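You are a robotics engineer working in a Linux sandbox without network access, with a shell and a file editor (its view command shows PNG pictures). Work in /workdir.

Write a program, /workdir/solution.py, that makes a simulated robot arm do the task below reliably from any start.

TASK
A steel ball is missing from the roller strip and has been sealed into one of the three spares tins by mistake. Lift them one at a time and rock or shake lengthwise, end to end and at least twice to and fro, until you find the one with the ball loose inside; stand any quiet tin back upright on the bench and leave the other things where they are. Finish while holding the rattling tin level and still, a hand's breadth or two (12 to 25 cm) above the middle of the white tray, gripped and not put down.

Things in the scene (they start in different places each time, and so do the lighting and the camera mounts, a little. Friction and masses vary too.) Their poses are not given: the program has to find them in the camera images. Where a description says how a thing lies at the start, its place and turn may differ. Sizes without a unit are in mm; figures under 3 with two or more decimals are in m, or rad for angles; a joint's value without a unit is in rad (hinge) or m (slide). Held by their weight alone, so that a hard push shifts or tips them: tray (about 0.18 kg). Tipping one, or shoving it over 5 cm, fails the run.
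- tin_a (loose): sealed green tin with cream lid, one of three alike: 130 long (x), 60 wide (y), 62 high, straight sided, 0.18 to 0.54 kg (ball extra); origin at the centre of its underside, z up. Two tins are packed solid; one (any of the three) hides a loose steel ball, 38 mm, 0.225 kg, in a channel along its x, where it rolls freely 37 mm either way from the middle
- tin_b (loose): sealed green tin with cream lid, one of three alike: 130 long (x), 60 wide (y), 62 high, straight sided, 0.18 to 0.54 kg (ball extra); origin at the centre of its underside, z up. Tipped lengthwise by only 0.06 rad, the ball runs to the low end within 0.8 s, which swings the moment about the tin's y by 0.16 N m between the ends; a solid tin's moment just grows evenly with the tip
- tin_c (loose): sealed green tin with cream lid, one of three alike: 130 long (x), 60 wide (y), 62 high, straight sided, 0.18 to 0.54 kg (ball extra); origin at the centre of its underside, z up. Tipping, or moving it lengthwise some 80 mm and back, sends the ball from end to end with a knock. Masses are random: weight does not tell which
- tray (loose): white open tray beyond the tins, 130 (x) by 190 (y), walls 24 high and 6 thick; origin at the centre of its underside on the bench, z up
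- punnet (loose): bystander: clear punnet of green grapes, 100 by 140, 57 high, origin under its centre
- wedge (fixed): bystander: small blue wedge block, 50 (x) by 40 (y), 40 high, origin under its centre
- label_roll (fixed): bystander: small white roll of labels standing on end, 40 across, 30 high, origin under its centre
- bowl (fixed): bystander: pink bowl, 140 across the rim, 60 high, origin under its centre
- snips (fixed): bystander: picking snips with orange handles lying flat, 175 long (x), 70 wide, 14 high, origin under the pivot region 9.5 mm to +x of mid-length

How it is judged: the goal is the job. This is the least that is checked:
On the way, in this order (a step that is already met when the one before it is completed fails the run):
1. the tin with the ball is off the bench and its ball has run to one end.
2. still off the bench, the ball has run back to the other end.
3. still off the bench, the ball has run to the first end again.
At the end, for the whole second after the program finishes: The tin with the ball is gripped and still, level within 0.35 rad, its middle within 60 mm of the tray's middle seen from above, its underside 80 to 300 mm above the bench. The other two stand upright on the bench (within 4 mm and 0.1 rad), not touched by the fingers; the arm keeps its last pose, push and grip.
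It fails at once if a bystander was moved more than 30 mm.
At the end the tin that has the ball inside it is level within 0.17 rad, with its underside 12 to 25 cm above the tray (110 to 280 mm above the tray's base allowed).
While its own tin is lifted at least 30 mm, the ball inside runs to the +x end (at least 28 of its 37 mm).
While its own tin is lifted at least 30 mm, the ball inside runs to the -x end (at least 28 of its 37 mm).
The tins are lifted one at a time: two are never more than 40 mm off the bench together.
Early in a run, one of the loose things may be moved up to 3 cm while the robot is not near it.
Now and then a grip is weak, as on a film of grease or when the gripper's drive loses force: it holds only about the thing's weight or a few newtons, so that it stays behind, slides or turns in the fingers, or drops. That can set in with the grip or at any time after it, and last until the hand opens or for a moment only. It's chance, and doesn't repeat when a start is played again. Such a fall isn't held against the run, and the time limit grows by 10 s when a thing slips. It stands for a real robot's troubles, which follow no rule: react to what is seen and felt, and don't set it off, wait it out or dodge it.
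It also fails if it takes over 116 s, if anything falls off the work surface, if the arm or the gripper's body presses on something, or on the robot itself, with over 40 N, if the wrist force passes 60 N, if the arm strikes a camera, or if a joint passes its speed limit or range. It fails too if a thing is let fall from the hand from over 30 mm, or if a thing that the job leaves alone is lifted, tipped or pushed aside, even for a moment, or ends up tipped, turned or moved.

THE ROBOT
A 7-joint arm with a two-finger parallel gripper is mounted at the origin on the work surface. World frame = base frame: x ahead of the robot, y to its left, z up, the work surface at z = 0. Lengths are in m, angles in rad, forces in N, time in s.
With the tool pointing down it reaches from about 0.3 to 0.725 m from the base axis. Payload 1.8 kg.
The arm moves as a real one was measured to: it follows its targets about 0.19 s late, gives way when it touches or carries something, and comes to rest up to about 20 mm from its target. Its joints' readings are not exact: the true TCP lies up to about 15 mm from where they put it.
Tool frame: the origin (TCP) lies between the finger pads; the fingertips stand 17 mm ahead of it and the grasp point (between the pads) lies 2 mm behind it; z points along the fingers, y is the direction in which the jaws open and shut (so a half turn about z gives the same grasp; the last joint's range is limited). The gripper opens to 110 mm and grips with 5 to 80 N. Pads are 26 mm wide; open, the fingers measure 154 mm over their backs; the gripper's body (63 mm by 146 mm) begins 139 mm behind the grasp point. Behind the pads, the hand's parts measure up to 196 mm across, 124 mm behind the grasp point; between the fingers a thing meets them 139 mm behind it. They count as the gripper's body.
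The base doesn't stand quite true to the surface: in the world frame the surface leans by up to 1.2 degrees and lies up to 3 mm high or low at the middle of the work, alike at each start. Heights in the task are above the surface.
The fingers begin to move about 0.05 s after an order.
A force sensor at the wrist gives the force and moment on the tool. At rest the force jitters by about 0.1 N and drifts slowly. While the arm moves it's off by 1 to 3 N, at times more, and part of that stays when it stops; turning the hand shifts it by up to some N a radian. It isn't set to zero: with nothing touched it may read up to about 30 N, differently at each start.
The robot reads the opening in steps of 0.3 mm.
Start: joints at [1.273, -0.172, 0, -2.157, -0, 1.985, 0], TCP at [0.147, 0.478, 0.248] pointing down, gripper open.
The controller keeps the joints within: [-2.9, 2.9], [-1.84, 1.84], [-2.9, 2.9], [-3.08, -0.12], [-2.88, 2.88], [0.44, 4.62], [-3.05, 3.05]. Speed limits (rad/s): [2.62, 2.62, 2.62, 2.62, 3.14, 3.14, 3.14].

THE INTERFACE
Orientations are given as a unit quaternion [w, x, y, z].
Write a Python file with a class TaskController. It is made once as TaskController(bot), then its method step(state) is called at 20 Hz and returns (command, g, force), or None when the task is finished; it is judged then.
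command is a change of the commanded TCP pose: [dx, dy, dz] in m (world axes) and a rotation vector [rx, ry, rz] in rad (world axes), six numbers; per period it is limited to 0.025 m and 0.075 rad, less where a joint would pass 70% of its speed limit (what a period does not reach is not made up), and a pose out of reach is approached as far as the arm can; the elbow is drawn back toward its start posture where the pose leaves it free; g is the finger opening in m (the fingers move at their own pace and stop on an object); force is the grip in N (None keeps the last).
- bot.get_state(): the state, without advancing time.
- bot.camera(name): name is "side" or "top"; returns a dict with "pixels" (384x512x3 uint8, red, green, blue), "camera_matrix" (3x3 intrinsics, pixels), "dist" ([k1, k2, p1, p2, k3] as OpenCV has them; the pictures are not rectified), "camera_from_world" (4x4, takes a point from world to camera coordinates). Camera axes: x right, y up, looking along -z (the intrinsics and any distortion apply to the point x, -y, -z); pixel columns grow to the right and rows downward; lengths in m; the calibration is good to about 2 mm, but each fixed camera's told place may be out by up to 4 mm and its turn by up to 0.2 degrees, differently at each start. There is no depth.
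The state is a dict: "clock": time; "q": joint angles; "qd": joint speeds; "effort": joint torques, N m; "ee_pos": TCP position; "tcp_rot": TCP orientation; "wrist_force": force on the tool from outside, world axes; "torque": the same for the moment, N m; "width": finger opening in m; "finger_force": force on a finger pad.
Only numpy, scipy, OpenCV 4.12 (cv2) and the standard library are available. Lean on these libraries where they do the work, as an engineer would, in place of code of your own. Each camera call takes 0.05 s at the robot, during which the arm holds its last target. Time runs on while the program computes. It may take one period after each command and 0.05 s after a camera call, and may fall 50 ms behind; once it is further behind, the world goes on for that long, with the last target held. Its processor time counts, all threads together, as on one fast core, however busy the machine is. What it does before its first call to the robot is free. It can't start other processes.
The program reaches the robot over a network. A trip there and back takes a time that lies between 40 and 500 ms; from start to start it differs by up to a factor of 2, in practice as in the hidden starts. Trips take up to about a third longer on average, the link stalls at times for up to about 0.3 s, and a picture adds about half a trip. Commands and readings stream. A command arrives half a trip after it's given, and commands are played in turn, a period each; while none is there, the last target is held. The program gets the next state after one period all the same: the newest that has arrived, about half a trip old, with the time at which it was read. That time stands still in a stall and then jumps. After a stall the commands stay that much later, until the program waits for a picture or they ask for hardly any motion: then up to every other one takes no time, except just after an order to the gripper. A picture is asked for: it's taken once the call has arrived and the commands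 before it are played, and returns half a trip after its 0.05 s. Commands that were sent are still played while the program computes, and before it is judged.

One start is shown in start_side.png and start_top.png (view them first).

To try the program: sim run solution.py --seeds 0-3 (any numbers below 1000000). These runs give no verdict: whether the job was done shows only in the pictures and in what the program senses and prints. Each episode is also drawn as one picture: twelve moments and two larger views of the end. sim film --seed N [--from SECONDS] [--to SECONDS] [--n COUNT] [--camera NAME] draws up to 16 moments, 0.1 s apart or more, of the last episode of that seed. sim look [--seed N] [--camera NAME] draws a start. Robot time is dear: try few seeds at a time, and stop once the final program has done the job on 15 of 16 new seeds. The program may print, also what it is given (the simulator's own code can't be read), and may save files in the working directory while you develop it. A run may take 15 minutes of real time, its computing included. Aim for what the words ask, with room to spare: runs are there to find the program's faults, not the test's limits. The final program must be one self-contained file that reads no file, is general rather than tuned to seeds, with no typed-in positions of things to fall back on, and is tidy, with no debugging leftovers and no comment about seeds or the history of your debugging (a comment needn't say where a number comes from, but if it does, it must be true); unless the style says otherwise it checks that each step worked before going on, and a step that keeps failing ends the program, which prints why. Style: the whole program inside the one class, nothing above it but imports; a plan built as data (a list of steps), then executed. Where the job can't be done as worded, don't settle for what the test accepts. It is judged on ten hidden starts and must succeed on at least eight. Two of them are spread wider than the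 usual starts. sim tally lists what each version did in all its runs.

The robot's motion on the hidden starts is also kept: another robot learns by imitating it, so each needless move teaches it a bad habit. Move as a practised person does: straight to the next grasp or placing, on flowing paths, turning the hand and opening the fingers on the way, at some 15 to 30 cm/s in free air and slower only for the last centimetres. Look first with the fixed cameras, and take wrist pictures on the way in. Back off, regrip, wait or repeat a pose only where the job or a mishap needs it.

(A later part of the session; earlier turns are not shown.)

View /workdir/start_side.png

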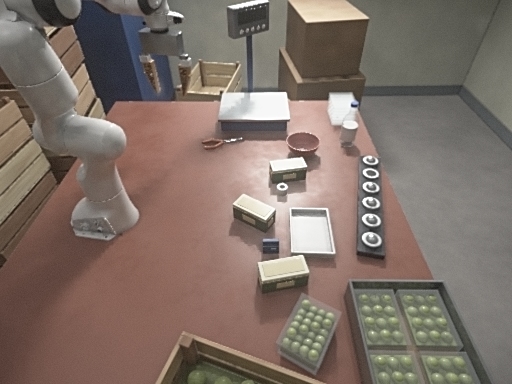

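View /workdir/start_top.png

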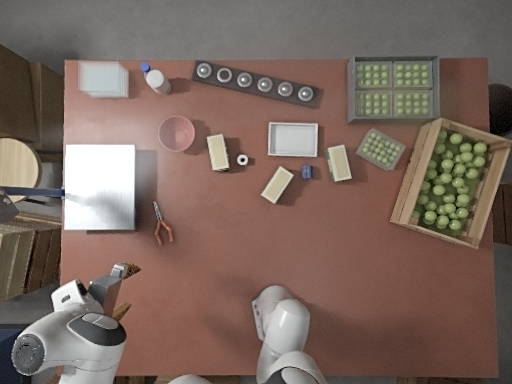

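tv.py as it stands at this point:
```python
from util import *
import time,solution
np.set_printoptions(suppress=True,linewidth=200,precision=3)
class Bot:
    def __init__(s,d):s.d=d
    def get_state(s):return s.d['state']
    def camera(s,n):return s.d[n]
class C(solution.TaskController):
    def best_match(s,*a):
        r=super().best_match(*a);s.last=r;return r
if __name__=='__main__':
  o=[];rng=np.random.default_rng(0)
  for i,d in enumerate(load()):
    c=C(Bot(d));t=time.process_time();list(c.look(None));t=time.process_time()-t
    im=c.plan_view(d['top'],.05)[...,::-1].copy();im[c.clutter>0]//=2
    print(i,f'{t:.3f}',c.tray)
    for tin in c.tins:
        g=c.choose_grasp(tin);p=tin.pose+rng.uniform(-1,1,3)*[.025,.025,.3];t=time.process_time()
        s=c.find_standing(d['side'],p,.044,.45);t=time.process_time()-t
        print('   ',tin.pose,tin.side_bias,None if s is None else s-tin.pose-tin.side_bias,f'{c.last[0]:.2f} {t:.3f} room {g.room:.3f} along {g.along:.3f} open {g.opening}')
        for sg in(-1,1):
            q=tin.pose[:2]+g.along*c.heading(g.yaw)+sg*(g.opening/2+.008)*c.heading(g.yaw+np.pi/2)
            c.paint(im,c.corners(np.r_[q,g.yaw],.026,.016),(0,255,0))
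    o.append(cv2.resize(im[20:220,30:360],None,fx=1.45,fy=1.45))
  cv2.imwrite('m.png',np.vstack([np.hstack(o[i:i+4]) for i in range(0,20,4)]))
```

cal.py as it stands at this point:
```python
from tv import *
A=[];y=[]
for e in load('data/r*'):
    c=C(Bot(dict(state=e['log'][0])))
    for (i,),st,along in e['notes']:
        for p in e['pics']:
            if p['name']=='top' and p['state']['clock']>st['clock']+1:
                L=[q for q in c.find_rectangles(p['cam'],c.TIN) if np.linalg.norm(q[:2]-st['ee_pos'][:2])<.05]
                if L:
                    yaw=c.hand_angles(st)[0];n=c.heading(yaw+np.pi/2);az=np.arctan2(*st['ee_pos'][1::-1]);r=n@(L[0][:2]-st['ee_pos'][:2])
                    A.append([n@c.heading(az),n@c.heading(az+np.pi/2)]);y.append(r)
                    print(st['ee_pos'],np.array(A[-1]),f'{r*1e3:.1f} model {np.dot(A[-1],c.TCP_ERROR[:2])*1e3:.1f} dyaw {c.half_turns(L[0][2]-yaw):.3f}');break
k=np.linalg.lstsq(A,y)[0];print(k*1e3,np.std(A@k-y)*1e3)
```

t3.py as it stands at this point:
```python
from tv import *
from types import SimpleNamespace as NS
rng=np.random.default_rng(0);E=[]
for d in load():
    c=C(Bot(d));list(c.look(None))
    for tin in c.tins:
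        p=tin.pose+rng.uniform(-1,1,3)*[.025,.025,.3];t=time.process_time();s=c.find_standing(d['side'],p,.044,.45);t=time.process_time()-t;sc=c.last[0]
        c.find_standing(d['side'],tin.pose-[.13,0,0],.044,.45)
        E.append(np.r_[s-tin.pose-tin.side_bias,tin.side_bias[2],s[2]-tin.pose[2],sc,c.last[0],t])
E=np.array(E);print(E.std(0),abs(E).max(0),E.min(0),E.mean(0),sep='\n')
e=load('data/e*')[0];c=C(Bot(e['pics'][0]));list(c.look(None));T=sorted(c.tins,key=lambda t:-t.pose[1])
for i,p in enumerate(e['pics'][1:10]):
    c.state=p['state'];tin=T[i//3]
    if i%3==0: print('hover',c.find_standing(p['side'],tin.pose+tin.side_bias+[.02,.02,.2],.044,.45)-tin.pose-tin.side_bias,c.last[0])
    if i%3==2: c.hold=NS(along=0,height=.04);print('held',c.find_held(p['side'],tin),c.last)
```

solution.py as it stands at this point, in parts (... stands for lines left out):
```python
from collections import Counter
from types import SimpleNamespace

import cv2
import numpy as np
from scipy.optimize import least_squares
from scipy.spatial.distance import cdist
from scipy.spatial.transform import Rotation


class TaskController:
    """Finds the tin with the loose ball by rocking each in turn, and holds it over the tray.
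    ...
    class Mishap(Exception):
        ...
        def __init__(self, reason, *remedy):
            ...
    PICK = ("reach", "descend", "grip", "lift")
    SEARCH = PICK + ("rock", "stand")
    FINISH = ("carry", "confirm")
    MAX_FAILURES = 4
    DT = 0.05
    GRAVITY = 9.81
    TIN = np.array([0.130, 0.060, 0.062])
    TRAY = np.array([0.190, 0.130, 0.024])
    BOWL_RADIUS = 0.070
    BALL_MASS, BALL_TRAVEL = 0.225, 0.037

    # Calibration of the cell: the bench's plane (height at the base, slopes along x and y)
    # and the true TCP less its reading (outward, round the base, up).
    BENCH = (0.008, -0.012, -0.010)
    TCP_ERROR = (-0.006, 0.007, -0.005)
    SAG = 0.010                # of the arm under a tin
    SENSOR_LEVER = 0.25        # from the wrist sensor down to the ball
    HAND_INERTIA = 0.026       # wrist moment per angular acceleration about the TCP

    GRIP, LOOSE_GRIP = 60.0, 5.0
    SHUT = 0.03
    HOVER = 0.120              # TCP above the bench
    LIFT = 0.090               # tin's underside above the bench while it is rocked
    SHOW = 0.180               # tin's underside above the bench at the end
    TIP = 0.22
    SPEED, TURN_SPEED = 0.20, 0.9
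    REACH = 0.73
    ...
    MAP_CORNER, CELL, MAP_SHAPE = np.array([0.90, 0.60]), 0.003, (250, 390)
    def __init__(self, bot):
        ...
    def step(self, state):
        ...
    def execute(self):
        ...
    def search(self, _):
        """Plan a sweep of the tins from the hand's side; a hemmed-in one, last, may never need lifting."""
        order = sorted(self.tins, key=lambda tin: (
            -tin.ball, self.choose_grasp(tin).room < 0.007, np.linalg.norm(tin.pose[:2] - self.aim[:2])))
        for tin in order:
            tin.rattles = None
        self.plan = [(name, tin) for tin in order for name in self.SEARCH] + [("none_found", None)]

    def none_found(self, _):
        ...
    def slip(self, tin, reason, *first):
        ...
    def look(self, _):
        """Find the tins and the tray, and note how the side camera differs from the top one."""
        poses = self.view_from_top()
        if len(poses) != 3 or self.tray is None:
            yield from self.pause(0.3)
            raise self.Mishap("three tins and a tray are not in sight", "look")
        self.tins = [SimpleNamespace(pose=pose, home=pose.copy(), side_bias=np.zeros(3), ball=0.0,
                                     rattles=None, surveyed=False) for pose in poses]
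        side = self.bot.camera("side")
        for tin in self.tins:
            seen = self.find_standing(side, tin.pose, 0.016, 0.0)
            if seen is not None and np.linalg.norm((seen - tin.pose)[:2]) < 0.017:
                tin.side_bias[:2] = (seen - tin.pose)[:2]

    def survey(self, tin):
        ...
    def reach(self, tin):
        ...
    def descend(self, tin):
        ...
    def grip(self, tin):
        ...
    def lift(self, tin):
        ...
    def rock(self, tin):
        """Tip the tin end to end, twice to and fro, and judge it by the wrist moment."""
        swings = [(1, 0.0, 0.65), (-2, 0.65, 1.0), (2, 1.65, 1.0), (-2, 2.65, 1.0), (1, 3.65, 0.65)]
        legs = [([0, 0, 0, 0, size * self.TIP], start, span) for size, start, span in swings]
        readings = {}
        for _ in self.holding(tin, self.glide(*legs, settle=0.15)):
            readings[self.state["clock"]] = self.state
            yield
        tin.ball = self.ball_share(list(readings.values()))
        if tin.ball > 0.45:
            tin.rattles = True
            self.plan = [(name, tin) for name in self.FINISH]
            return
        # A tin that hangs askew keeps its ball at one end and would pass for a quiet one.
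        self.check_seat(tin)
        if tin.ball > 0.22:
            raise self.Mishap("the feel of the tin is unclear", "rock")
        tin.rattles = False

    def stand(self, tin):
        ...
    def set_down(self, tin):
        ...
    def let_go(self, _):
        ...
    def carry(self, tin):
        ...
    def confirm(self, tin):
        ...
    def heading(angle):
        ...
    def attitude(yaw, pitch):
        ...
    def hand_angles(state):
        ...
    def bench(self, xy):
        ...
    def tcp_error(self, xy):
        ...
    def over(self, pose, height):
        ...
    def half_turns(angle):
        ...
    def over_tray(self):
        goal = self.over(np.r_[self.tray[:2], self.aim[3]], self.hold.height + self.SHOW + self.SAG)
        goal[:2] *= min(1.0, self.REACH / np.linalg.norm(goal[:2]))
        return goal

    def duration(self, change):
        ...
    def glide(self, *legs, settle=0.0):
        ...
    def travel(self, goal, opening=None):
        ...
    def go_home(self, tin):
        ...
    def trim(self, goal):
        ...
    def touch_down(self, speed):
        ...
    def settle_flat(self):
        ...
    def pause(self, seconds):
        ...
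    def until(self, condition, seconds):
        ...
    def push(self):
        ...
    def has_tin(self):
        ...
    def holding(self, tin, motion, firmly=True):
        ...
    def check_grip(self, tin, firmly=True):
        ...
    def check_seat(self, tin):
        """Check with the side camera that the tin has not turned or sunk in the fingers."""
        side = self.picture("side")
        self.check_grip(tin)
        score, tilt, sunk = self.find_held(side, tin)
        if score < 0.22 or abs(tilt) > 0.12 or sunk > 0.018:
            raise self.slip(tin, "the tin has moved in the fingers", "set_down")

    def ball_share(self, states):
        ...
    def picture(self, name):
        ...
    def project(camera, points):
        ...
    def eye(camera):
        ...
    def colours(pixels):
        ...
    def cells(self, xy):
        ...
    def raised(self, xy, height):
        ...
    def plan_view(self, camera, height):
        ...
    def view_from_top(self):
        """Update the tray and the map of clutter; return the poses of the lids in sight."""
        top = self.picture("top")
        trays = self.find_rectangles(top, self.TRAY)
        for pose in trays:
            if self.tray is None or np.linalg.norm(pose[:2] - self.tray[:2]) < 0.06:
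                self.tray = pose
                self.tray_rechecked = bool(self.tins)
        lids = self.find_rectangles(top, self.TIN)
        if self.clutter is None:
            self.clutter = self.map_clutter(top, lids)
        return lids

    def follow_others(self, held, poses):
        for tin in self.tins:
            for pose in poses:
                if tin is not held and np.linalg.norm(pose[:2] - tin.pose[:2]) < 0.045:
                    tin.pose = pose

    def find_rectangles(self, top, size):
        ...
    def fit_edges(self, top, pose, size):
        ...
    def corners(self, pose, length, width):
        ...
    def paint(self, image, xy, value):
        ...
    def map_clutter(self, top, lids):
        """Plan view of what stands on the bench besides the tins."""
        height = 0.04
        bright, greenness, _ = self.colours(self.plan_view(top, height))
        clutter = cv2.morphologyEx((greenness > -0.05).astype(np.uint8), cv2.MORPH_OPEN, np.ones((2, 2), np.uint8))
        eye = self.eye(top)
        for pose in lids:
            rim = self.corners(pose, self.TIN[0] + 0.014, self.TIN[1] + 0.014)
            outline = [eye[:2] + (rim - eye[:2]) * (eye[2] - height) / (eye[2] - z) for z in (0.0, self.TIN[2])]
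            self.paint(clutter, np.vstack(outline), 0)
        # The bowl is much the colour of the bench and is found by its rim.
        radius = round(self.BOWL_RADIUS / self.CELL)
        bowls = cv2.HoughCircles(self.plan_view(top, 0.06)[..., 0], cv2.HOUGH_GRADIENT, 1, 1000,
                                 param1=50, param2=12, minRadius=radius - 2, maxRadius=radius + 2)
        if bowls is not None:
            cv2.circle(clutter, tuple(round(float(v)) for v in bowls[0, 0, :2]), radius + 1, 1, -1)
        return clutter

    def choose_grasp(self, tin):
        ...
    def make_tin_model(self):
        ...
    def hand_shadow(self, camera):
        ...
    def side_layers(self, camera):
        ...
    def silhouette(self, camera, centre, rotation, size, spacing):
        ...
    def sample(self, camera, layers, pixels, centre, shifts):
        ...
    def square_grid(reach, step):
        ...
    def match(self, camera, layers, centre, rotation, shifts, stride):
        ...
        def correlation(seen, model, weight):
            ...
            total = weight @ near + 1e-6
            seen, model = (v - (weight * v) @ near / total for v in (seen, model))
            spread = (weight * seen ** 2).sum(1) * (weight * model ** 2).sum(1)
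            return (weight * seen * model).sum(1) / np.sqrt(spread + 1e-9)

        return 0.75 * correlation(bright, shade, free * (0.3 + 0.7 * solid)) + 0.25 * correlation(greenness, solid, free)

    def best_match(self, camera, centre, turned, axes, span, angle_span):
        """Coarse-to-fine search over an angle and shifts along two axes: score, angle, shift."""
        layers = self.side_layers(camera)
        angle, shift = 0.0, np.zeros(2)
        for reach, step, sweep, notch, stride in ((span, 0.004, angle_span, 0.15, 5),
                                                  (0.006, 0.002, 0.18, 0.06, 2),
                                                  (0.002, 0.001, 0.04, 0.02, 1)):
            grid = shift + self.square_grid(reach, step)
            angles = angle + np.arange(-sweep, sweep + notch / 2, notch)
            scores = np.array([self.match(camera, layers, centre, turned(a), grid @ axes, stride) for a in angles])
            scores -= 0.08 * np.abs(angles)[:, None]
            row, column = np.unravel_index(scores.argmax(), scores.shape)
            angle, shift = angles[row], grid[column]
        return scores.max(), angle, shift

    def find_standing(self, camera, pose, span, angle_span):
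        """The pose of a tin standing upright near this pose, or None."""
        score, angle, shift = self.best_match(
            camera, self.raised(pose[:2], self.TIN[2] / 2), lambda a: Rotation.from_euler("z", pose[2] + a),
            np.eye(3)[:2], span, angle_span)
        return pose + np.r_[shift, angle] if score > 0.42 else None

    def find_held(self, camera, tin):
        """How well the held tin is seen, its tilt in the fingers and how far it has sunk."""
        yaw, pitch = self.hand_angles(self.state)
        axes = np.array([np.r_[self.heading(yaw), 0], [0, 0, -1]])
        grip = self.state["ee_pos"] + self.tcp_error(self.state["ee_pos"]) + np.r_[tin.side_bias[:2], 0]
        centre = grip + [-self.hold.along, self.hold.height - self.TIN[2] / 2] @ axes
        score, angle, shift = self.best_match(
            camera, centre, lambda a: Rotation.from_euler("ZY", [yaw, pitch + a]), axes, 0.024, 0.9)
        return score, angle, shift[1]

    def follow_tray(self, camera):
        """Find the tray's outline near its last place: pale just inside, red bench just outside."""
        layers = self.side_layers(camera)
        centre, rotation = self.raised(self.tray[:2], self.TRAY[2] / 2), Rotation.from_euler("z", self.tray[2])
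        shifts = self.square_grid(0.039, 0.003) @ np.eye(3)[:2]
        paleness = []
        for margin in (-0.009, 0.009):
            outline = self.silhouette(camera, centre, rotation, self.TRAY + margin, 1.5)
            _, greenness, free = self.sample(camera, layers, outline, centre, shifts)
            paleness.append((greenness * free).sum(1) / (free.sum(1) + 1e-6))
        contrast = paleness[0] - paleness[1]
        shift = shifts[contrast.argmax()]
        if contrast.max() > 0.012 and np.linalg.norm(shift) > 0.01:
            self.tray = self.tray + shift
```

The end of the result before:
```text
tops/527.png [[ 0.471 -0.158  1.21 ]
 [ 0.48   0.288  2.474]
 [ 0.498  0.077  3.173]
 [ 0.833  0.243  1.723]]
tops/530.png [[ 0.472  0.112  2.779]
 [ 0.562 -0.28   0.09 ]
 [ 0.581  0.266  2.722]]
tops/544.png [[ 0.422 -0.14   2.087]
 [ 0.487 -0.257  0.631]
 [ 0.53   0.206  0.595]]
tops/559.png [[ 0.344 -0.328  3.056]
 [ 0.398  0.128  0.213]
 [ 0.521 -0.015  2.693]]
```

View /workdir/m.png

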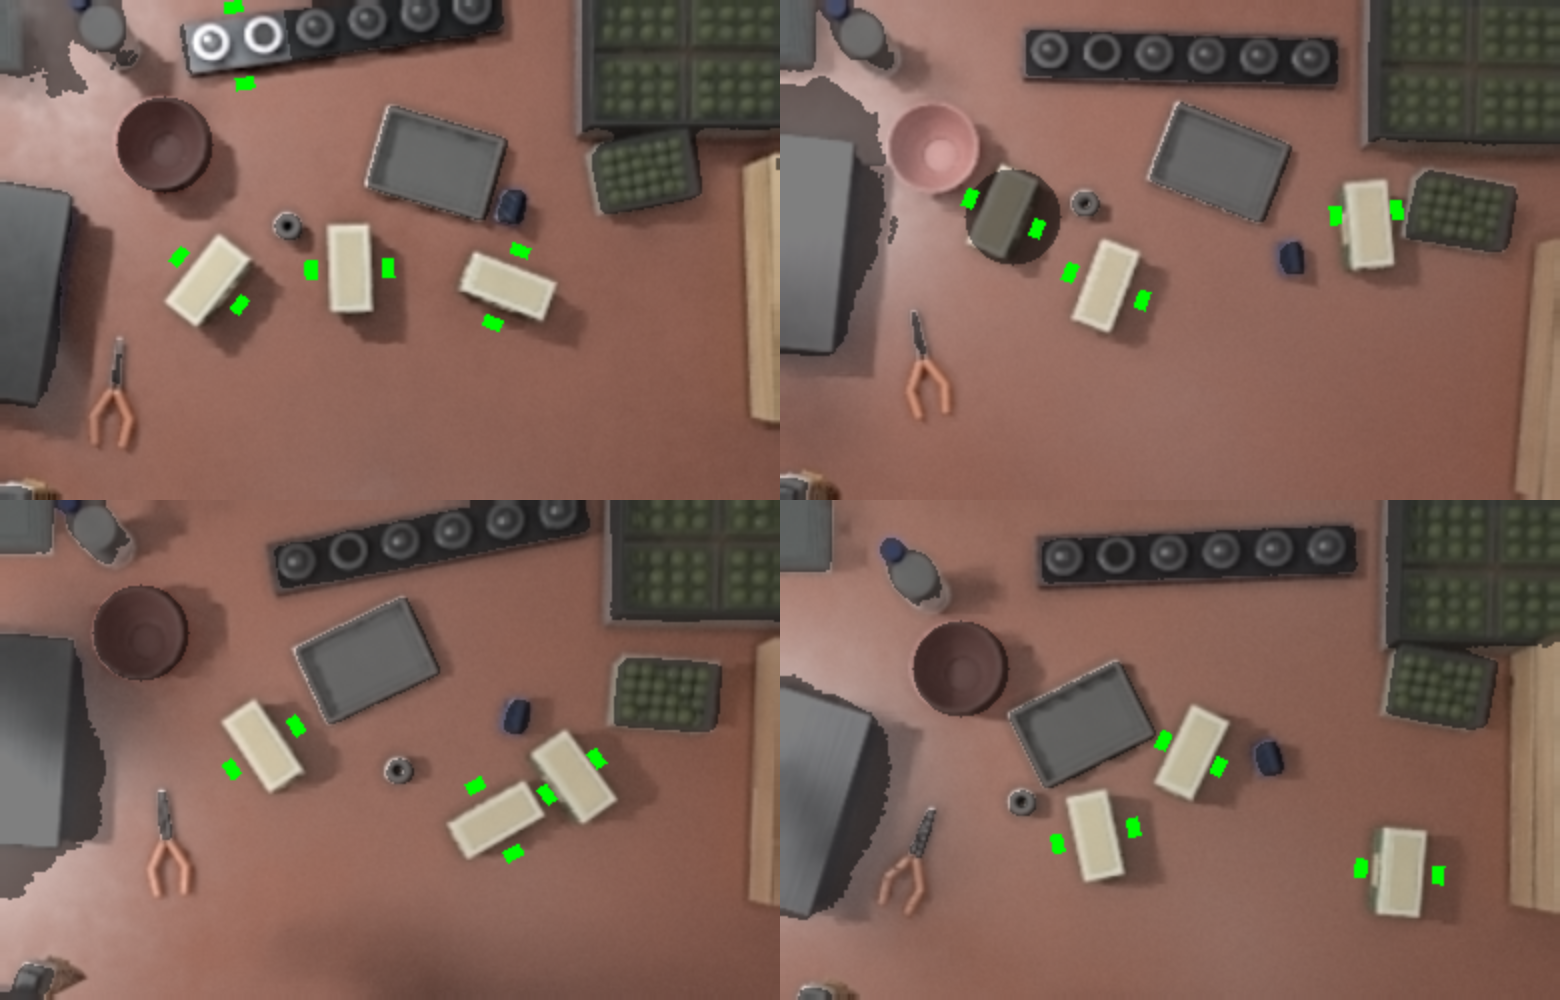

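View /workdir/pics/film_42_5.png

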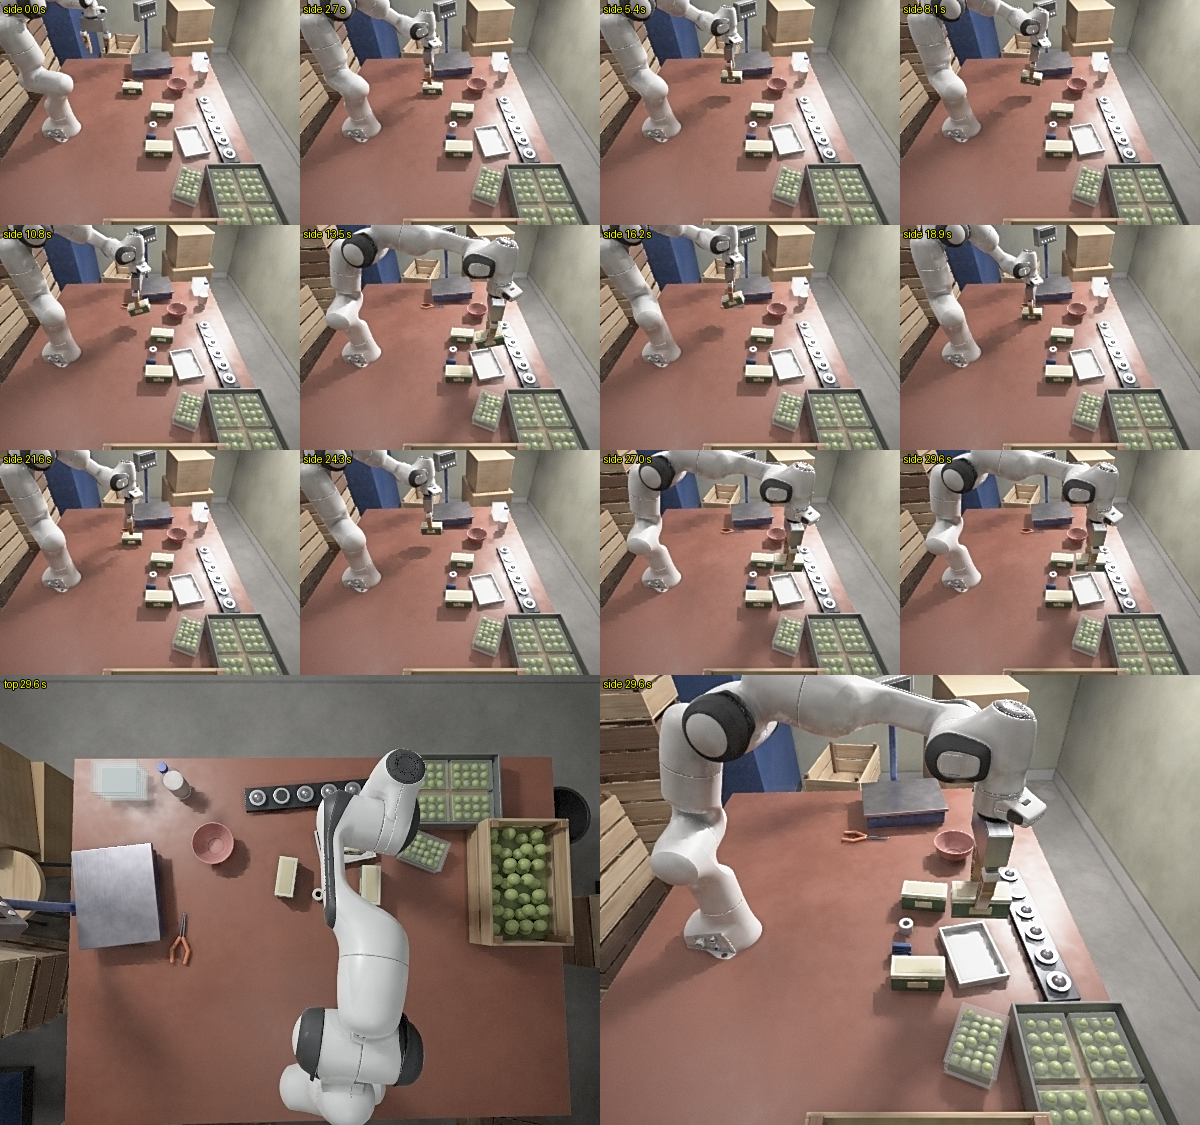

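```bash
cd /workdir; python3 - <<'E'
s=open('solution.py').read()
def rep(a,b):
    global s
    assert s.count(a)==1,(s.count(a),a);s=s.replace(a,b)
def span(a,b,new):
    global s
    i=s.index(a);j=s.index(b,i);s=s[:i]+new+s[j:]
rep('''        lids = self.find_rectangles(top, self.TIN)
''','''        lids = sorted(self.find_rectangles(top, self.TIN), key=lambda pose: -self.creaminess(top, pose))[:3]
''')
rep('''    def follow_others(''','''    def creaminess(self, top, pose):
        spots = np.array([self.corners(pose, length, 0.03) for length in (0.02, 0.06, 0.10)])
        lookup = self.project(top, self.raised(spots, self.TIN[2]))
        return np.median(self.colours(cv2.remap(top["pixels"], lookup, None, cv2.INTER_LINEAR))[2])

    def follow_others(''')
span("        bright, greenness, _ = self.colours(self.plan_view(top, height))","        eye = self.eye(top)\n",'''        greenness = self.colours(self.plan_view(top, height))[1]
        # Glare greys the bench too, but broadly: it does not stand out from its surroundings.
        stands_out = cv2.morphologyEx(greenness, cv2.MORPH_TOPHAT, np.ones((61, 61), np.uint8)) > 0.03
        not_red = greenness > -0.05
        clutter = (not_red & (stands_out | (greenness > -0.012))).astype(np.uint8)
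        clutter = cv2.morphologyEx(clutter, cv2.MORPH_OPEN, np.ones((2, 2), np.uint8))
''')
span("        bowls = cv2.Hough","        return clutter",'''        circles = cv2.HoughCircles(self.plan_view(top, 0.06)[..., 0], cv2.HOUGH_GRADIENT, 1, radius,
                                   param1=40, param2=10, minRadius=radius - 2, maxRadius=radius + 2)
        for column, row, _ in [] if circles is None else circles[0]:
            disc = cv2.circle(np.zeros_like(clutter), (int(column), int(row)), radius + 1, 1, -1)
            if not_red[disc > 0].mean() < 0.08:
                return clutter | disc
''')
open('solution.py','w').write(s)
E
cat > t9.py <<'E'
from tv import *
d=load()[0];o=[];cr=[]
for cam in [dict(d['top'],pixels=cv2.imread(f)[...,::-1].copy()) for f in sorted(glob.glob('tops/*'))]+[x['top'] for x in load()]:
    c=C(Bot(dict(d,top=cam)));L=c.view_from_top();assert len(L)==3 and c.tray is not None
    cr+=[c.creaminess(cam,p) for p in c.find_rectangles(cam,c.TIN)]
    im=c.plan_view(cam,.05)[...,::-1].copy();im[c.clutter>0]//=3
    for p in L:c.paint(im,c.corners(p,.1,.03),(0,255,0))
    o.append(cv2.resize(im,(234,150),interpolation=cv2.INTER_AREA))
print(np.sort(cr)[:8]);cv2.imwrite('m.png',np.vstack([np.hstack(o[i:i+8]) for i in range(0,80,8)]))
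E
python3 t9.py; cat solution.py logger.py > dev.py; sim run dev.py --seeds 530; sim run dev.py --seeds 544
```

View /workdir/m.png

```text
[-0.011  0.04   0.041  0.042  0.042  0.042  0.042  0.042]
seed 530: ran (15.56 s, 0.14 s of it while the program computed)
  peaks (forces smoothed over 0.04 s; joint_speed as a share of its limit): {'wrist_N': 8.7, 'joint_speed': 0.26}
  printed:
    3.7 seen 0.709 [-0.001  0.     0.   ]
    5.3 grasp err [-0.543  0.591 -3.077] along -0.025 room 0.02 pose [0.583 0.27  2.75 ]
    10.5 BALL 0.855
    13.5 confirm held 0.648 0.0 [0. 0.]
    Holding the rattling tin over the tray.
    14.2 tray [ 0.662 -0.072  1.228] tcp [ 0.639 -0.071  0.227] [-0.4    0.003]
    data/r1799216590160758021.pkl
seed 530 drawn, picture: /workdir/pics/film_43_530.png
1 run
seed 544: ran (59.1 s, 0.44 s of it while the program computed)
  peaks (forces smoothed over 0.04 s; joint_speed as a share of its limit): {'wrist_N': 16.16, 'joint_speed': 0.34}
  printed:
    3.5 seen 0.668 [ 0.  0. -0.]
    4.9 grasp err [ 1.373  0.102 -2.233] along 0.0 room 0.02 pose [0.509 0.237 0.61 ]
    10.1 BALL -0.081
    10.4 rock held 0.633 -0.02 [-0.005 -0.008]
    12.6 place err [-1.751 -3.097 -0.318]
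    15.4 seen 0.643 [0. 0. 0.]
    16.9 grasp err [-2.926 -0.064 -1.437] along 0.0 room 0.02 pose [ 0.401 -0.122  2.099]
    22.1 BALL -0.035
    22.4 rock held 0.566 0.0 [-0.02   0.022]
    'rock' failed: the tin has moved in the fingers; next: set_down, reach, descend, grip, lift, rock, stand.
    25.0 place err [ 2.516 -2.665 -7.36 ]
    26.1 seen 0.58 [-0.006 -0.01   0.02 ]
    28.5 grasp err [-4.985  1.864 -1.631] along 0.0 room 0.02 pose [ 0.395 -0.132  2.119]
    33.7 BALL -0.067
    34.1 rock held 0.575 0.0 [-0.018  0.022]
    'rock' failed: the tin has moved in the fingers; next: set_down, reach, descend, grip, lift, rock, stand.
    36.7 place err [ 2.926 -4.585 -7.277]
    37.9 seen 0.507 [-0.005 -0.014  0.   ]
    40.2 grasp err [-4.211  1.899 -1.512] along 0.0 room 0.02 pose [ 0.39  -0.146  2.119]
    45.4 BALL -0.064
    45.7 rock held 0.575 0.0 [-0.02   0.022]
    'rock' failed: the tin has moved in the fingers; next: set_down, reach, descend, grip, lift, rock, stand.
    48.3 place err [ 2.365 -5.194 -7.206]
    49.4 seen 0.558 [-0.007 -0.011  0.02 ]
    51.8 grasp err [-4.879  2.395 -1.618] along 0.0 room 0.02 pose [ 0.383 -0.157  2.139]
    57.0 BALL -0.108
    57.2 rock held 0.577 0.0 [-0.016  0.022]
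    Giving up at 'rock': the tin has moved in the fingers.
    57.7 tray [0.625 0.101 2.02 ] tcp [ 0.375 -0.166  0.148] [-1.013 -0.053]
    data/r1799216676145200014.pkl
seed 544 drawn, picture: /workdir/pics/film_44_544.png
1 run
```

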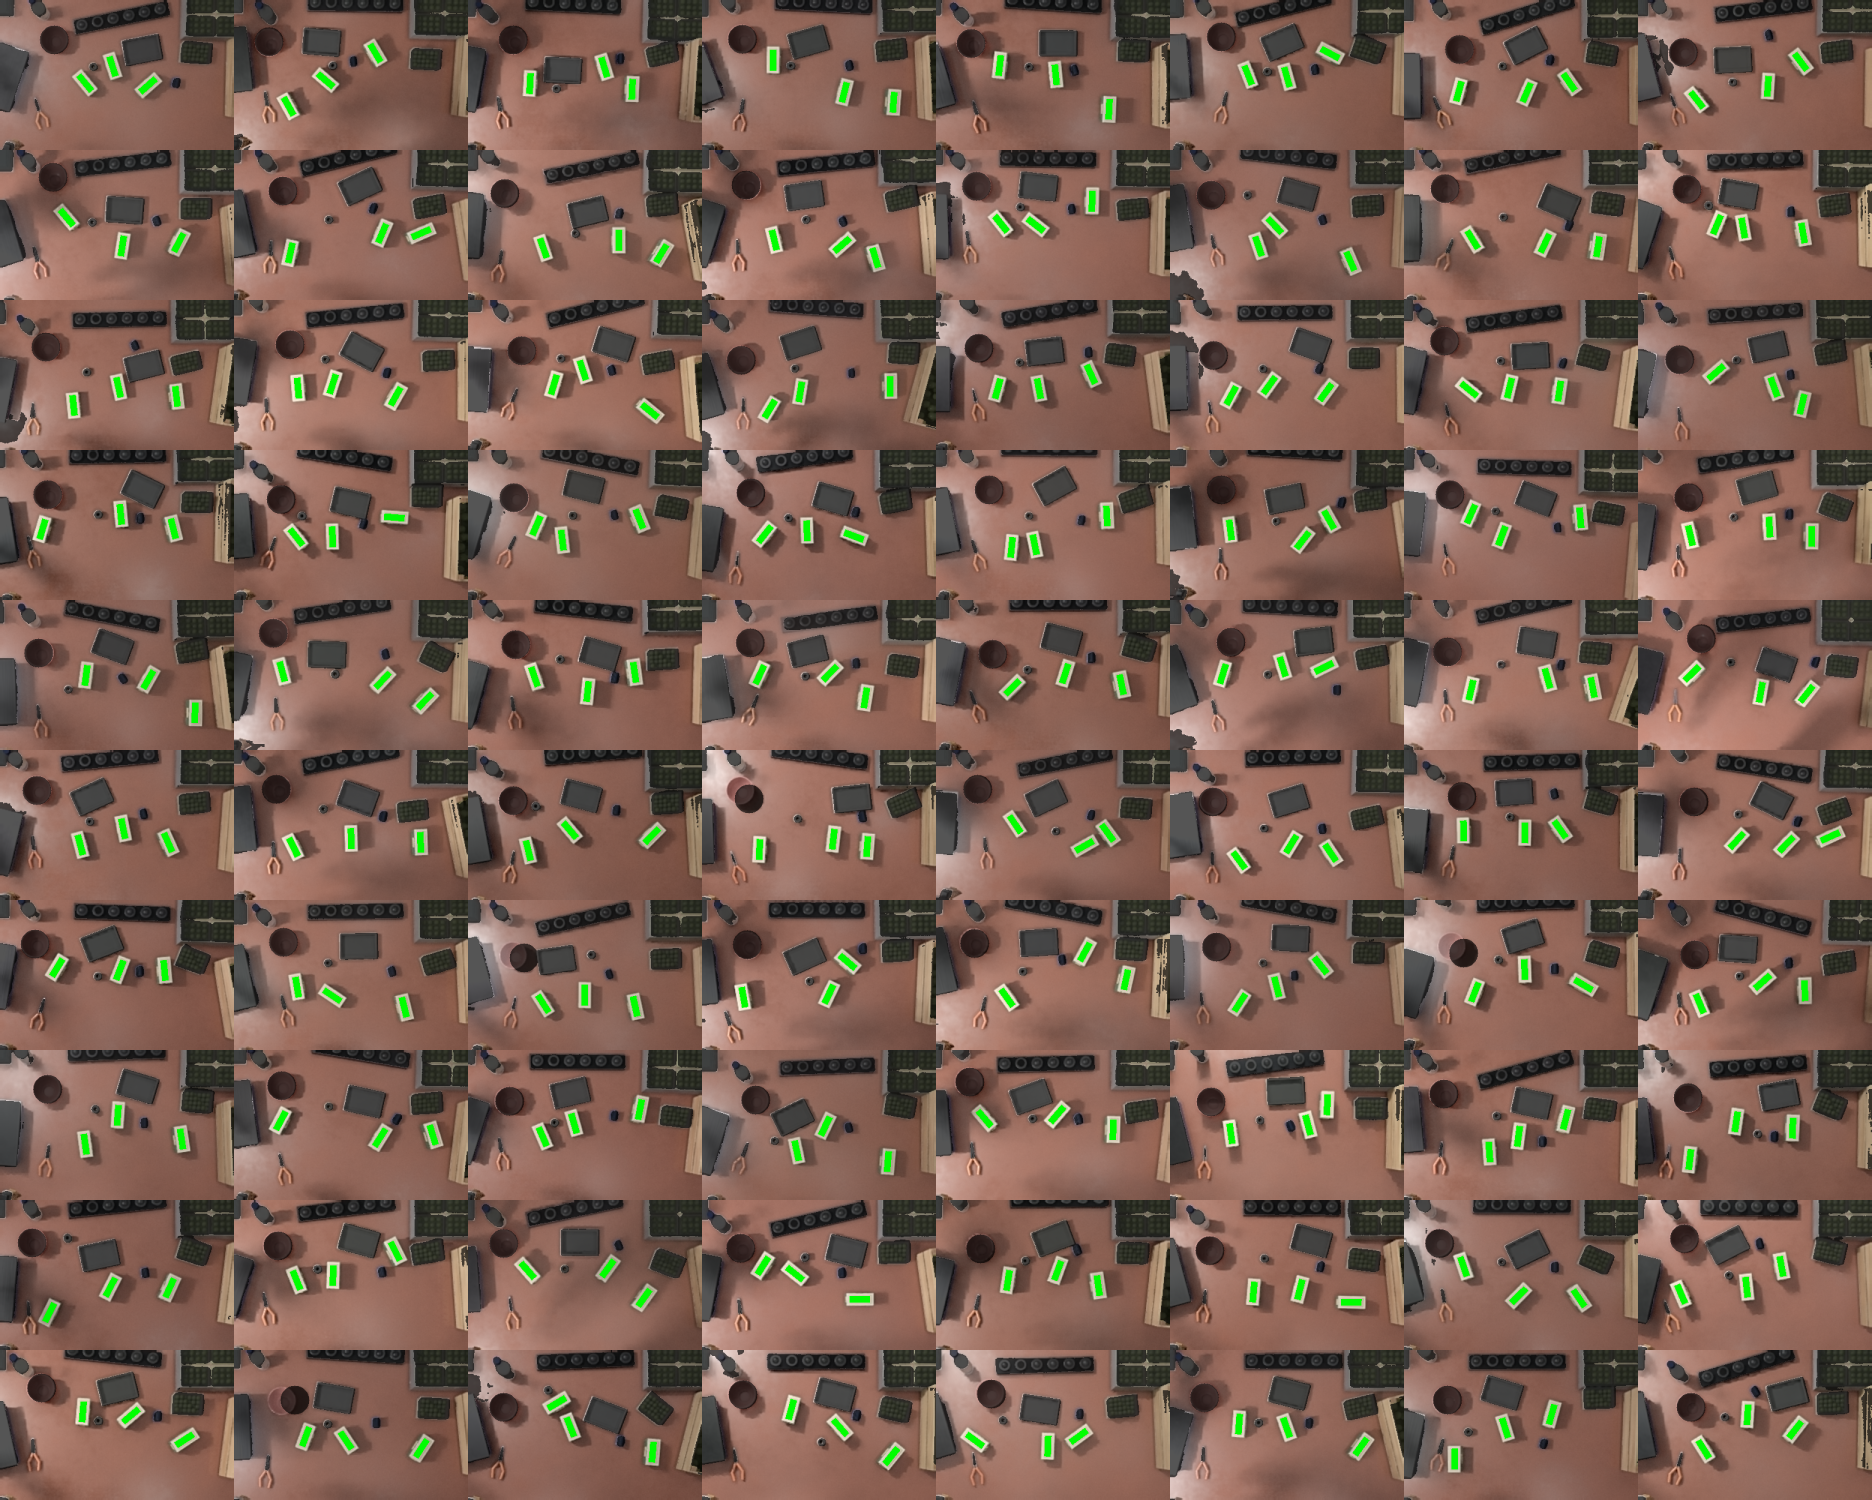

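```bash
cd /workdir; python3 - <<'E'
s=open('solution.py').read()
def rep(a,b):
    global s
    assert s.count(a)==1,(s.count(a),a);s=s.replace(a,b)
def span(a,b,new):
    global s
    i=s.index(a);j=s.index(b,i);s=s[:i]+new+s[j:]
rep("has not turned or sunk in the fingers","has not turned in the fingers")
rep("score, tilt, sunk = self","score, tilt = self");rep(" or sunk > 0.018","");rep("has moved in the fingers","has turned in the fingers")
span("    def find_held","    def follow_tray",'''    def find_held(self, camera, tin):
        """How well the held tin is seen, and its tilt in the fingers."""
        yaw, pitch = self.hand_angles(self.state)
        centre = (self.state["ee_pos"] + self.tcp_error(self.state["ee_pos"])
                  + np.r_[tin.side_bias[:2] - self.hold.along * self.heading(yaw), self.TIN[2] / 2 - self.hold.height])
        across_view = null_space([centre - self.eye(camera)]).T
        return self.best_match(camera, centre, lambda a: Rotation.from_euler("ZY", [yaw, pitch + a]),
                               across_view, 0.024, 0.9)[:2]

''')
rep("from scipy.optimize","from scipy.linalg import null_space\nfrom scipy.optimize")
rep('''        # A tin that hangs askew keeps its ball at one end and would pass for a quiet one.
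        self.check_seat(tin)
        if tin.ball > 0.22:
            raise self.Mishap("the feel of the tin is unclear", "rock")
''','''        # A tin that hangs askew keeps its ball at one end and would pass for a quiet one,
        # so a quiet verdict needs the camera's word or a second quiet test.
        tin.quiet_tests += tin.ball < 0.22
        if tin.quiet_tests < 2:
            self.check_seat(tin)
        if tin.ball >= 0.22:
            raise self.Mishap("the feel of the tin is unclear", "rock")
''')
rep("rattles=None, surveyed=False","rattles=None, quiet_tests=0, surveyed=False")
rep("            tin.rattles = None\n","            tin.rattles, tin.quiet_tests = None, 0\n")
open('solution.py','w').write(s)
E
python3 cal.py
cat > t10.py <<'E'
from tv import *
from types import SimpleNamespace as NS
for e in load('data/r*'):
  o=[]
  for p in e['pics']:
    if p['tag'] in('rock','confirm'):
        st=p['state'];c=C(Bot(dict(state=st)));c.hold=NS(along=0,height=.046);t=NS(side_bias=np.zeros(3))
        r=c.find_held(p['cam'],t);y,pi=c.hand_angles(st);q=[]
        for a in(-.2,.2):
            c.hand_angles=lambda s,a=a:(y,pi+a);h=C(Bot(dict(state=st))).hand_shadow(p['cam']);c.hand_shadow=lambda cam:h;q.append(c.find_held(p['cam'],t)[1])
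        o.append(f'y{y:.1f} s{r[0]:.2f} t{r[1]:+.2f} ({q[0]:+.2f} {q[1]:+.2f})')
  print(' | '.join(o))
E
python3 t10.py
```

```text
[0.561 0.354 0.045] [-0.153  0.988] 8.1 model 7.8 dyaw 0.002
[0.347 0.348 0.049] [-0.951 -0.309] 3.2 model 3.5 dyaw 0.010
[0.397 0.17  0.053] [0.331 0.944] 1.7 model 4.6 dyaw 0.018
[0.553 0.298 0.048] [-0.228  0.974] 10.9 model 8.2 dyaw 0.003
[ 0.555 -0.103  0.052] [0.439 0.898] 0.0 model 3.7 dyaw 0.010
[0.575 0.291 0.047] [0.86 0.51] -6.1 model -1.6 dyaw 0.004
[0.515 0.107 0.051] [-0.636  0.771] 10.8 model 9.2 dyaw -0.023
[0.506 0.235 0.049] [0.562 0.827] -0.4 model 2.4 dyaw -0.002
[0.447 0.177 0.054] [0.453 0.892] 3.0 model 3.5 dyaw 0.032
[ 0.449 -0.057  0.054] [0.127 0.992] 7.0 model 6.2 dyaw 0.012
[0.56  0.354 0.038] [-0.151  0.988] 11.2 model 7.8 dyaw 0.007
[0.549 0.349 0.047] [-0.148  0.989] 8.0 model 7.8 dyaw 0.008
[0.517 0.231 0.05 ] [-0.184  0.983] 9.3 model 8.0 dyaw 0.008
[-9.478  7.258] 1.683724980519634
y0.1 s0.74 t-0.02 (+0.19 -0.21) | y0.1 s0.68 t-0.02 (+0.19 -0.21)
y0.4 s0.64 t-0.02 (+0.15 -0.21) | y0.4 s0.66 t-0.01 (+0.19 -0.21)
y0.7 s0.63 t+0.00 (+0.19 -0.19) | y-0.7 s0.49 t+0.02 (+0.21 -0.15) | y-0.7 s0.72 t+0.00 (+0.20 -0.21)
y2.7 s0.69 t-0.02 (+0.17 -0.22) | y-0.5 s0.47 t+0.00 (+0.19 -0.20) | y-0.5 s0.54 t-0.02 (+0.17 -0.23)
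y-0.1 s0.55 t-0.02 (+0.17 -0.22)
y0.1 s0.71 t-0.02 (+0.17 -0.22) | y-0.1 s0.73 t-0.04 (+0.15 -0.24)
y0.7 s0.68 t-0.04 (+0.17 -0.24) | y-0.6 s0.66 t+0.00 (+0.19 -0.19) | y-0.6 s0.64 t-0.02 (+0.17 -0.23)
y-0.6 s0.67 t-0.02 (+0.17 -0.21) | y0.9 s0.46 t-0.02 (+0.14 -0.23) | y1.6 s0.66 t+0.02 (+0.23 -0.17)
y-0.2 s0.62 t+0.00 (+0.19 -0.21) | y-0.3 s0.76 t-0.02 (+0.19 -0.21)
y-0.1 s0.58 t+0.06 (+0.13 -0.15) | y-0.3 s0.60 t-0.04 (+0.17 -0.24) | y-1.6 s0.44 t+0.62 (+0.81 +0.42)
y0.1 s0.67 t-0.06 (+0.13 -0.25)

y-0.1 s0.53 t-0.41 (-0.21 -0.60) | y-0.1 s0.63 t-0.02 (+0.19 -0.22)
y0.7 s0.63 t-0.02 (+0.17 -0.21) | y-0.7 s0.58 t+0.02 (+0.25 -0.14)
y0.4 s0.61 t-0.04 (+0.15 -0.23)
y-0.1 s0.45 t-0.30 (-0.10 -0.51) | y-0.0 s0.48 t+0.04 (+0.12 -0.27)
y-0.4 s0.64 t+0.05 (+0.24 -0.15)
y0.6 s0.63 t-0.02 (+0.17 -0.23) | y-1.1 s0.57 t+0.03 (+0.24 -0.17) | y-1.0 s0.57 t+0.04 (+0.19 -0.15) | y-1.0 s0.57 t+0.00 (+0.19 -0.19) | y-1.0 s0.58 t+0.00 (+0.18 -0.17)
```

```bash
cd /workdir; sed -i 's/(-0.006, 0.007, -0.005)/(-0.0095, 0.007, -0.005)/' solution.py; cat > t11.py <<'E'
from tv import *
from scipy.linalg import null_space
o=[]
for e in load('data/r*'):
  for p in e['pics']:
    if p['tag'] in('rock','confirm'):
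        st=p['state'];c=C(Bot(dict(state=st)));yaw,pitch=c.hand_angles(st);cam=p['cam']
        if abs(np.sin(yaw))<.75:continue
        ce=st['ee_pos']+c.tcp_error(st['ee_pos'])-[0,0,.015];ax=null_space([ce-c.eye(cam)]).T;L=c.side_layers(cam);g=c.square_grid(.024,.002)@ax
        for stride in(5,2,1):print(f'{yaw:.1f}',stride,np.array([c.match(cam,L,ce,Rot.from_euler('ZY',[yaw,pitch+a]),g,stride).max() for a in np.arange(-.9,.91,.15)]))
        cm=dict(cam,pixels=(cam['pixels']*(.6+.4*c.hand_shadow(cam)[...,None])).astype('u1'))
        o.append(crop(cm,ce,r=45,k=5,pts=ce+Rot.from_euler('ZY',[yaw,pitch]).apply((np.array(list(np.ndindex(2,2,2)))-.5)*c.TIN)))
cv2.imwrite('m.png',np.hstack(o[:4]))
E
python3 t11.py
```

View /workdir/m.png

```text
0.9 5 [0.229 0.171 0.109 0.135 0.125 0.186 0.325 0.398 0.314 0.238 0.227 0.263 0.333]
0.9 2 [0.127 0.124 0.1   0.096 0.081 0.127 0.25  0.297 0.244 0.135 0.144 0.198 0.235]
0.9 1 [0.113 0.106 0.092 0.099 0.084 0.114 0.246 0.288 0.209 0.127 0.122 0.191 0.215]
1.6 5 [0.325 0.365 0.569 0.574 0.487 0.532 0.716 0.539 0.423 0.476 0.354 0.28  0.282]
1.6 2 [0.296 0.301 0.53  0.564 0.436 0.429 0.653 0.529 0.389 0.401 0.32  0.27  0.277]
1.6 1 [0.299 0.278 0.54  0.562 0.421 0.451 0.648 0.505 0.383 0.392 0.298 0.252 0.273]
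-1.6 5 [0.259 0.29  0.244 0.297 0.337 0.37  0.445 0.39  0.362 0.455 0.494 0.392 0.226]
-1.6 2 [0.331 0.24  0.208 0.24  0.247 0.317 0.437 0.417 0.347 0.413 0.477 0.367 0.26 ]
-1.6 1 [0.228 0.23  0.214 0.222 0.257 0.318 0.431 0.391 0.327 0.438 0.459 0.334 0.226]
-1.1 5 [0.321 0.289 0.229 0.316 0.372 0.429 0.585 0.522 0.464 0.481 0.474 0.504 0.449]
-1.1 2 [0.268 0.279 0.208 0.251 0.326 0.413 0.552 0.506 0.423 0.443 0.468 0.427 0.423]
-1.1 1 [0.275 0.27  0.21  0.245 0.325 0.409 0.553 0.502 0.405 0.446 0.473 0.422 0.427]
-1.0 5 [0.329 0.295 0.243 0.356 0.401 0.474 0.569 0.498 0.476 0.505 0.507 0.486 0.447]
-1.0 2 [0.28  0.276 0.201 0.25  0.348 0.443 0.563 0.517 0.42  0.486 0.47  0.463 0.482]
-1.0 1 [0.26  0.279 0.195 0.262 0.339 0.445 0.558 0.503 0.418 0.49  0.47  0.466 0.483]
-1.0 5 [0.344 0.307 0.249 0.372 0.37  0.456 0.576 0.513 0.469 0.48  0.537 0.511 0.532]
-1.0 2 [0.267 0.283 0.205 0.264 0.343 0.431 0.56  0.497 0.415 0.449 0.483 0.47  0.472]
-1.0 1 [0.263 0.271 0.21  0.255 0.349 0.43  0.553 0.49  0.421 0.453 0.481 0.47  0.482]
-1.0 5 [0.318 0.326 0.238 0.334 0.371 0.46  0.586 0.506 0.484 0.46  0.576 0.527 0.489]
-1.0 2 [0.273 0.272 0.207 0.243 0.339 0.439 0.561 0.496 0.435 0.446 0.511 0.496 0.502]
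-1.0 1 [0.255 0.277 0.197 0.248 0.346 0.441 0.567 0.497 0.437 0.453 0.518 0.486 0.494]
```

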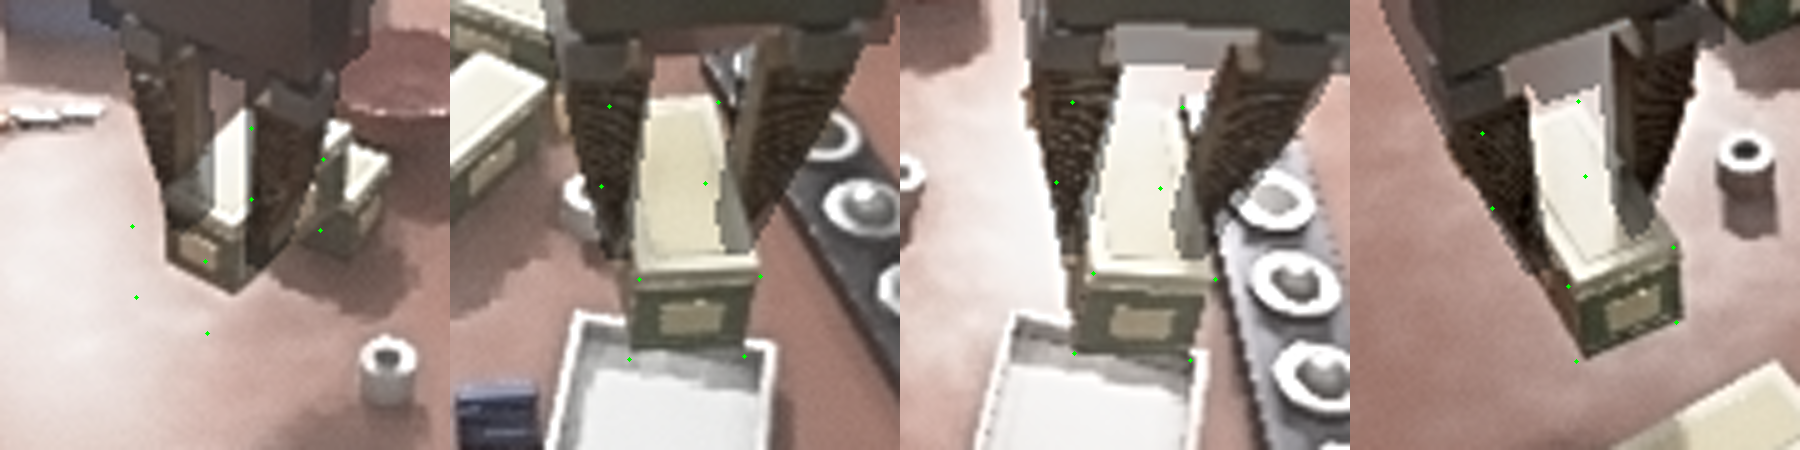

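```bash
cd /workdir; python3 - <<'E'
s=open('solution.py').read()
def rep(a,b):
    global s
    assert s.count(a)==1,(s.count(a),a);s=s.replace(a,b)
def span(a,b,new):
    global s
    i=s.index(a);j=s.index(b,i);s=s[:i]+new+s[j:]
span("    def best_match","    def follow_tray",'''    def best_match(self, camera, placed, axes, span, angle_span):
        """Coarse-to-fine search over an angle and shifts along two axes: score, angle, shift.

        placed(angle) gives the tin's centre and rotation. Of two equal fits the smaller angle wins.
        """
        layers = self.side_layers(camera)
        angle, shift = 0.0, np.zeros(2)
        for reach, step, sweep, notch, stride in ((span, 0.004, angle_span, 0.15, 5),
                                                  (0.006, 0.002, 0.18, 0.06, 2),
                                                  (0.002, 0.001, 0.04, 0.02, 1)):
            grid = shift + self.square_grid(reach, step)
            angles = angle + np.arange(-sweep, sweep + notch / 2, notch)
            scores = np.array([self.match(camera, layers, *placed(a), grid @ axes, stride) - 0.12 * abs(a)
                               for a in angles])
            row, column = np.unravel_index(scores.argmax(), scores.shape)
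            angle, shift = angles[row], grid[column]
        return scores.max(), angle, shift

    def find_standing(self, camera, pose, span, angle_span):
        """The pose of a tin standing upright near this pose, or None."""
        centre = self.raised(pose[:2], self.TIN[2] / 2)
        score, angle, shift = self.best_match(
            camera, lambda a: (centre, Rotation.from_euler("z", pose[2] + a)), np.eye(3)[:2], span, angle_span)
        return pose + np.r_[shift, angle] if score > 0.42 else None

    def find_held(self, camera, tin):
        """How well the held tin is seen, and how far it has turned about the pads."""
        yaw, pitch = self.hand_angles(self.state)
        pads = self.state["ee_pos"] + self.tcp_error(self.state["ee_pos"]) + np.r_[tin.side_bias[:2], 0]

        def placed(angle):
            rotation = Rotation.from_euler("ZY", [yaw, pitch + angle])
            return pads + rotation.apply([-self.hold.along, 0, self.TIN[2] / 2 - self.hold.height]), rotation

        return self.best_match(camera, placed, null_space([pads - self.eye(camera)]).T, 0.016, 0.9)[:2]

''')
rep('''        goal = self.over(np.r_[self.tray[:2], self.aim[3]], self.hold.height''','''        """The aim over the tray, with the tin turned no more than needed to show its long side."""
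        yaw = self.hold.yaw + np.clip(np.clip(self.hold.yaw, -0.8, 0.8) - self.hold.yaw, -1.4, 1.4)
        goal = self.over(np.r_[self.tray[:2], yaw], self.hold.height''')
open('solution.py','w').write(s)
E
python3 t10.py; python3 t3.py | head -4; cat solution.py logger.py > dev.py; sim run dev.py --seeds 544
```

```text
y0.1 s0.73 t-0.02 (+0.17 -0.21) | y0.1 s0.65 t+0.00 (+0.19 -0.21)
y0.4 s0.64 t-0.02 (+0.17 -0.21) | y0.4 s0.62 t+0.00 (+0.19 -0.21)
y0.7 s0.62 t+0.00 (+0.19 -0.19) | y-0.7 s0.44 t+0.08 (+0.20 -0.07) | y-0.7 s0.56 t-0.04 (+0.15 -0.19)
y2.7 s0.68 t-0.02 (+0.15 -0.22) | y-0.5 s0.46 t-0.02 (+0.17 -0.21) | y-0.5 s0.53 t-0.02 (+0.17 -0.21)
y-0.1 s0.56 t-0.01 (+0.19 -0.22)
y0.1 s0.72 t-0.02 (+0.17 -0.23) | y-0.1 s0.74 t-0.04 (+0.15 -0.23)
y0.7 s0.67 t-0.02 (+0.17 -0.21) | y-0.6 s0.66 t+0.00 (+0.19 -0.21) | y-0.6 s0.64 t+0.00 (+0.19 -0.19)
y-0.6 s0.69 t-0.02 (+0.19 -0.21) | y0.9 s0.12 t-0.01 (+0.20 +0.92) | y1.6 s0.67 t+0.02 (+0.21 -0.17)
y-0.2 s0.62 t+0.00 (+0.19 -0.21) | y-0.3 s0.76 t-0.02 (+0.19 -0.21)
y-0.1 s0.58 t+0.06 (+0.13 -0.15) | y-0.3 s0.61 t-0.04 (+0.15 -0.23) | y-1.6 s0.44 t+0.00 (+0.19 +0.46)
y0.1 s0.64 t-0.06 (+0.15 -0.26)

y-0.1 s0.51 t-0.41 (-0.21 -0.60) | y-0.1 s0.63 t-0.02 (+0.19 -0.22)
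y0.7 s0.61 t+0.00 (+0.17 -0.21) | y-0.7 s0.50 t+0.00 (+0.19 -0.19)
y0.4 s0.60 t-0.04 (+0.15 -0.23)
y-0.1 s0.46 t-0.32 (-0.12 -0.51) | y-0.0 s0.47 t+0.04 (+0.24 -0.15)
y-0.4 s0.45 t+0.05 (+0.24 -0.15)
y0.6 s0.62 t-0.02 (+0.19 -0.21) | y-1.1 s0.55 t+0.04 (+0.23 -0.13) | y-1.0 s0.57 t-0.02 (+0.17 -0.19) | y-1.0 s0.56 t+0.00 (+0.19 -0.19) | y-1.0 s0.57 t+0.00 (+0.17 -0.19)
[0.001 0.001 0.022 0.    0.022 0.072 0.086 0.164]
[0.003 0.003 0.081 0.    0.081 0.839 0.415 1.03 ]
[-0.003 -0.003 -0.047  0.    -0.047  0.486  0.082  0.253]
[ 0.    -0.    -0.002  0.    -0.002  0.733  0.268  0.437]
seed 544: ran (39.24 s, 0.26 s of it while the program computed)
  peaks (forces smoothed over 0.04 s; joint_speed as a share of its limit): {'wrist_N': 9.37, 'joint_speed': 0.44}
  printed:
    3.5 seen 0.665 [ 0.  0. -0.]
    5.0 grasp err [ 1.229  0.096 -2.273] along 0.0 room 0.02 pose [0.509 0.237 0.61 ]
    10.2 BALL -0.087
    10.4 rock held 0.619 -0.02 [-0.001  0.006]
    12.6 place err [-2.036 -3.165 -0.181]
    15.5 seen 0.643 [0. 0. 0.]
    17.0 grasp err [-2.994 -0.097 -1.41 ] along 0.0 room 0.02 pose [ 0.401 -0.121  2.099]
    22.2 BALL -0.06
    22.4 rock held 0.569 0.0 [-0.004  0.003]
    24.6 place err [-1.969  0.81  -0.555]
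    27.4 seen 0.676 [ 0.  0. -0.]
    28.9 grasp err [-2.482  0.852 -2.21 ] along 0.0 room 0.01 pose [ 0.468 -0.238  0.643]
    34.1 BALL 0.957
    37.3 confirm held 0.62 -0.02 [0.001 0.008]
    Holding the rattling tin over the tray.
    37.9 tray [0.625 0.101 2.021] tcp [0.631 0.097 0.225] [ 0.647 -0.   ]
    data/r1799216854495084740.pkl
seed 544 drawn, picture: /workdir/pics/film_45_544.png
1 run
```

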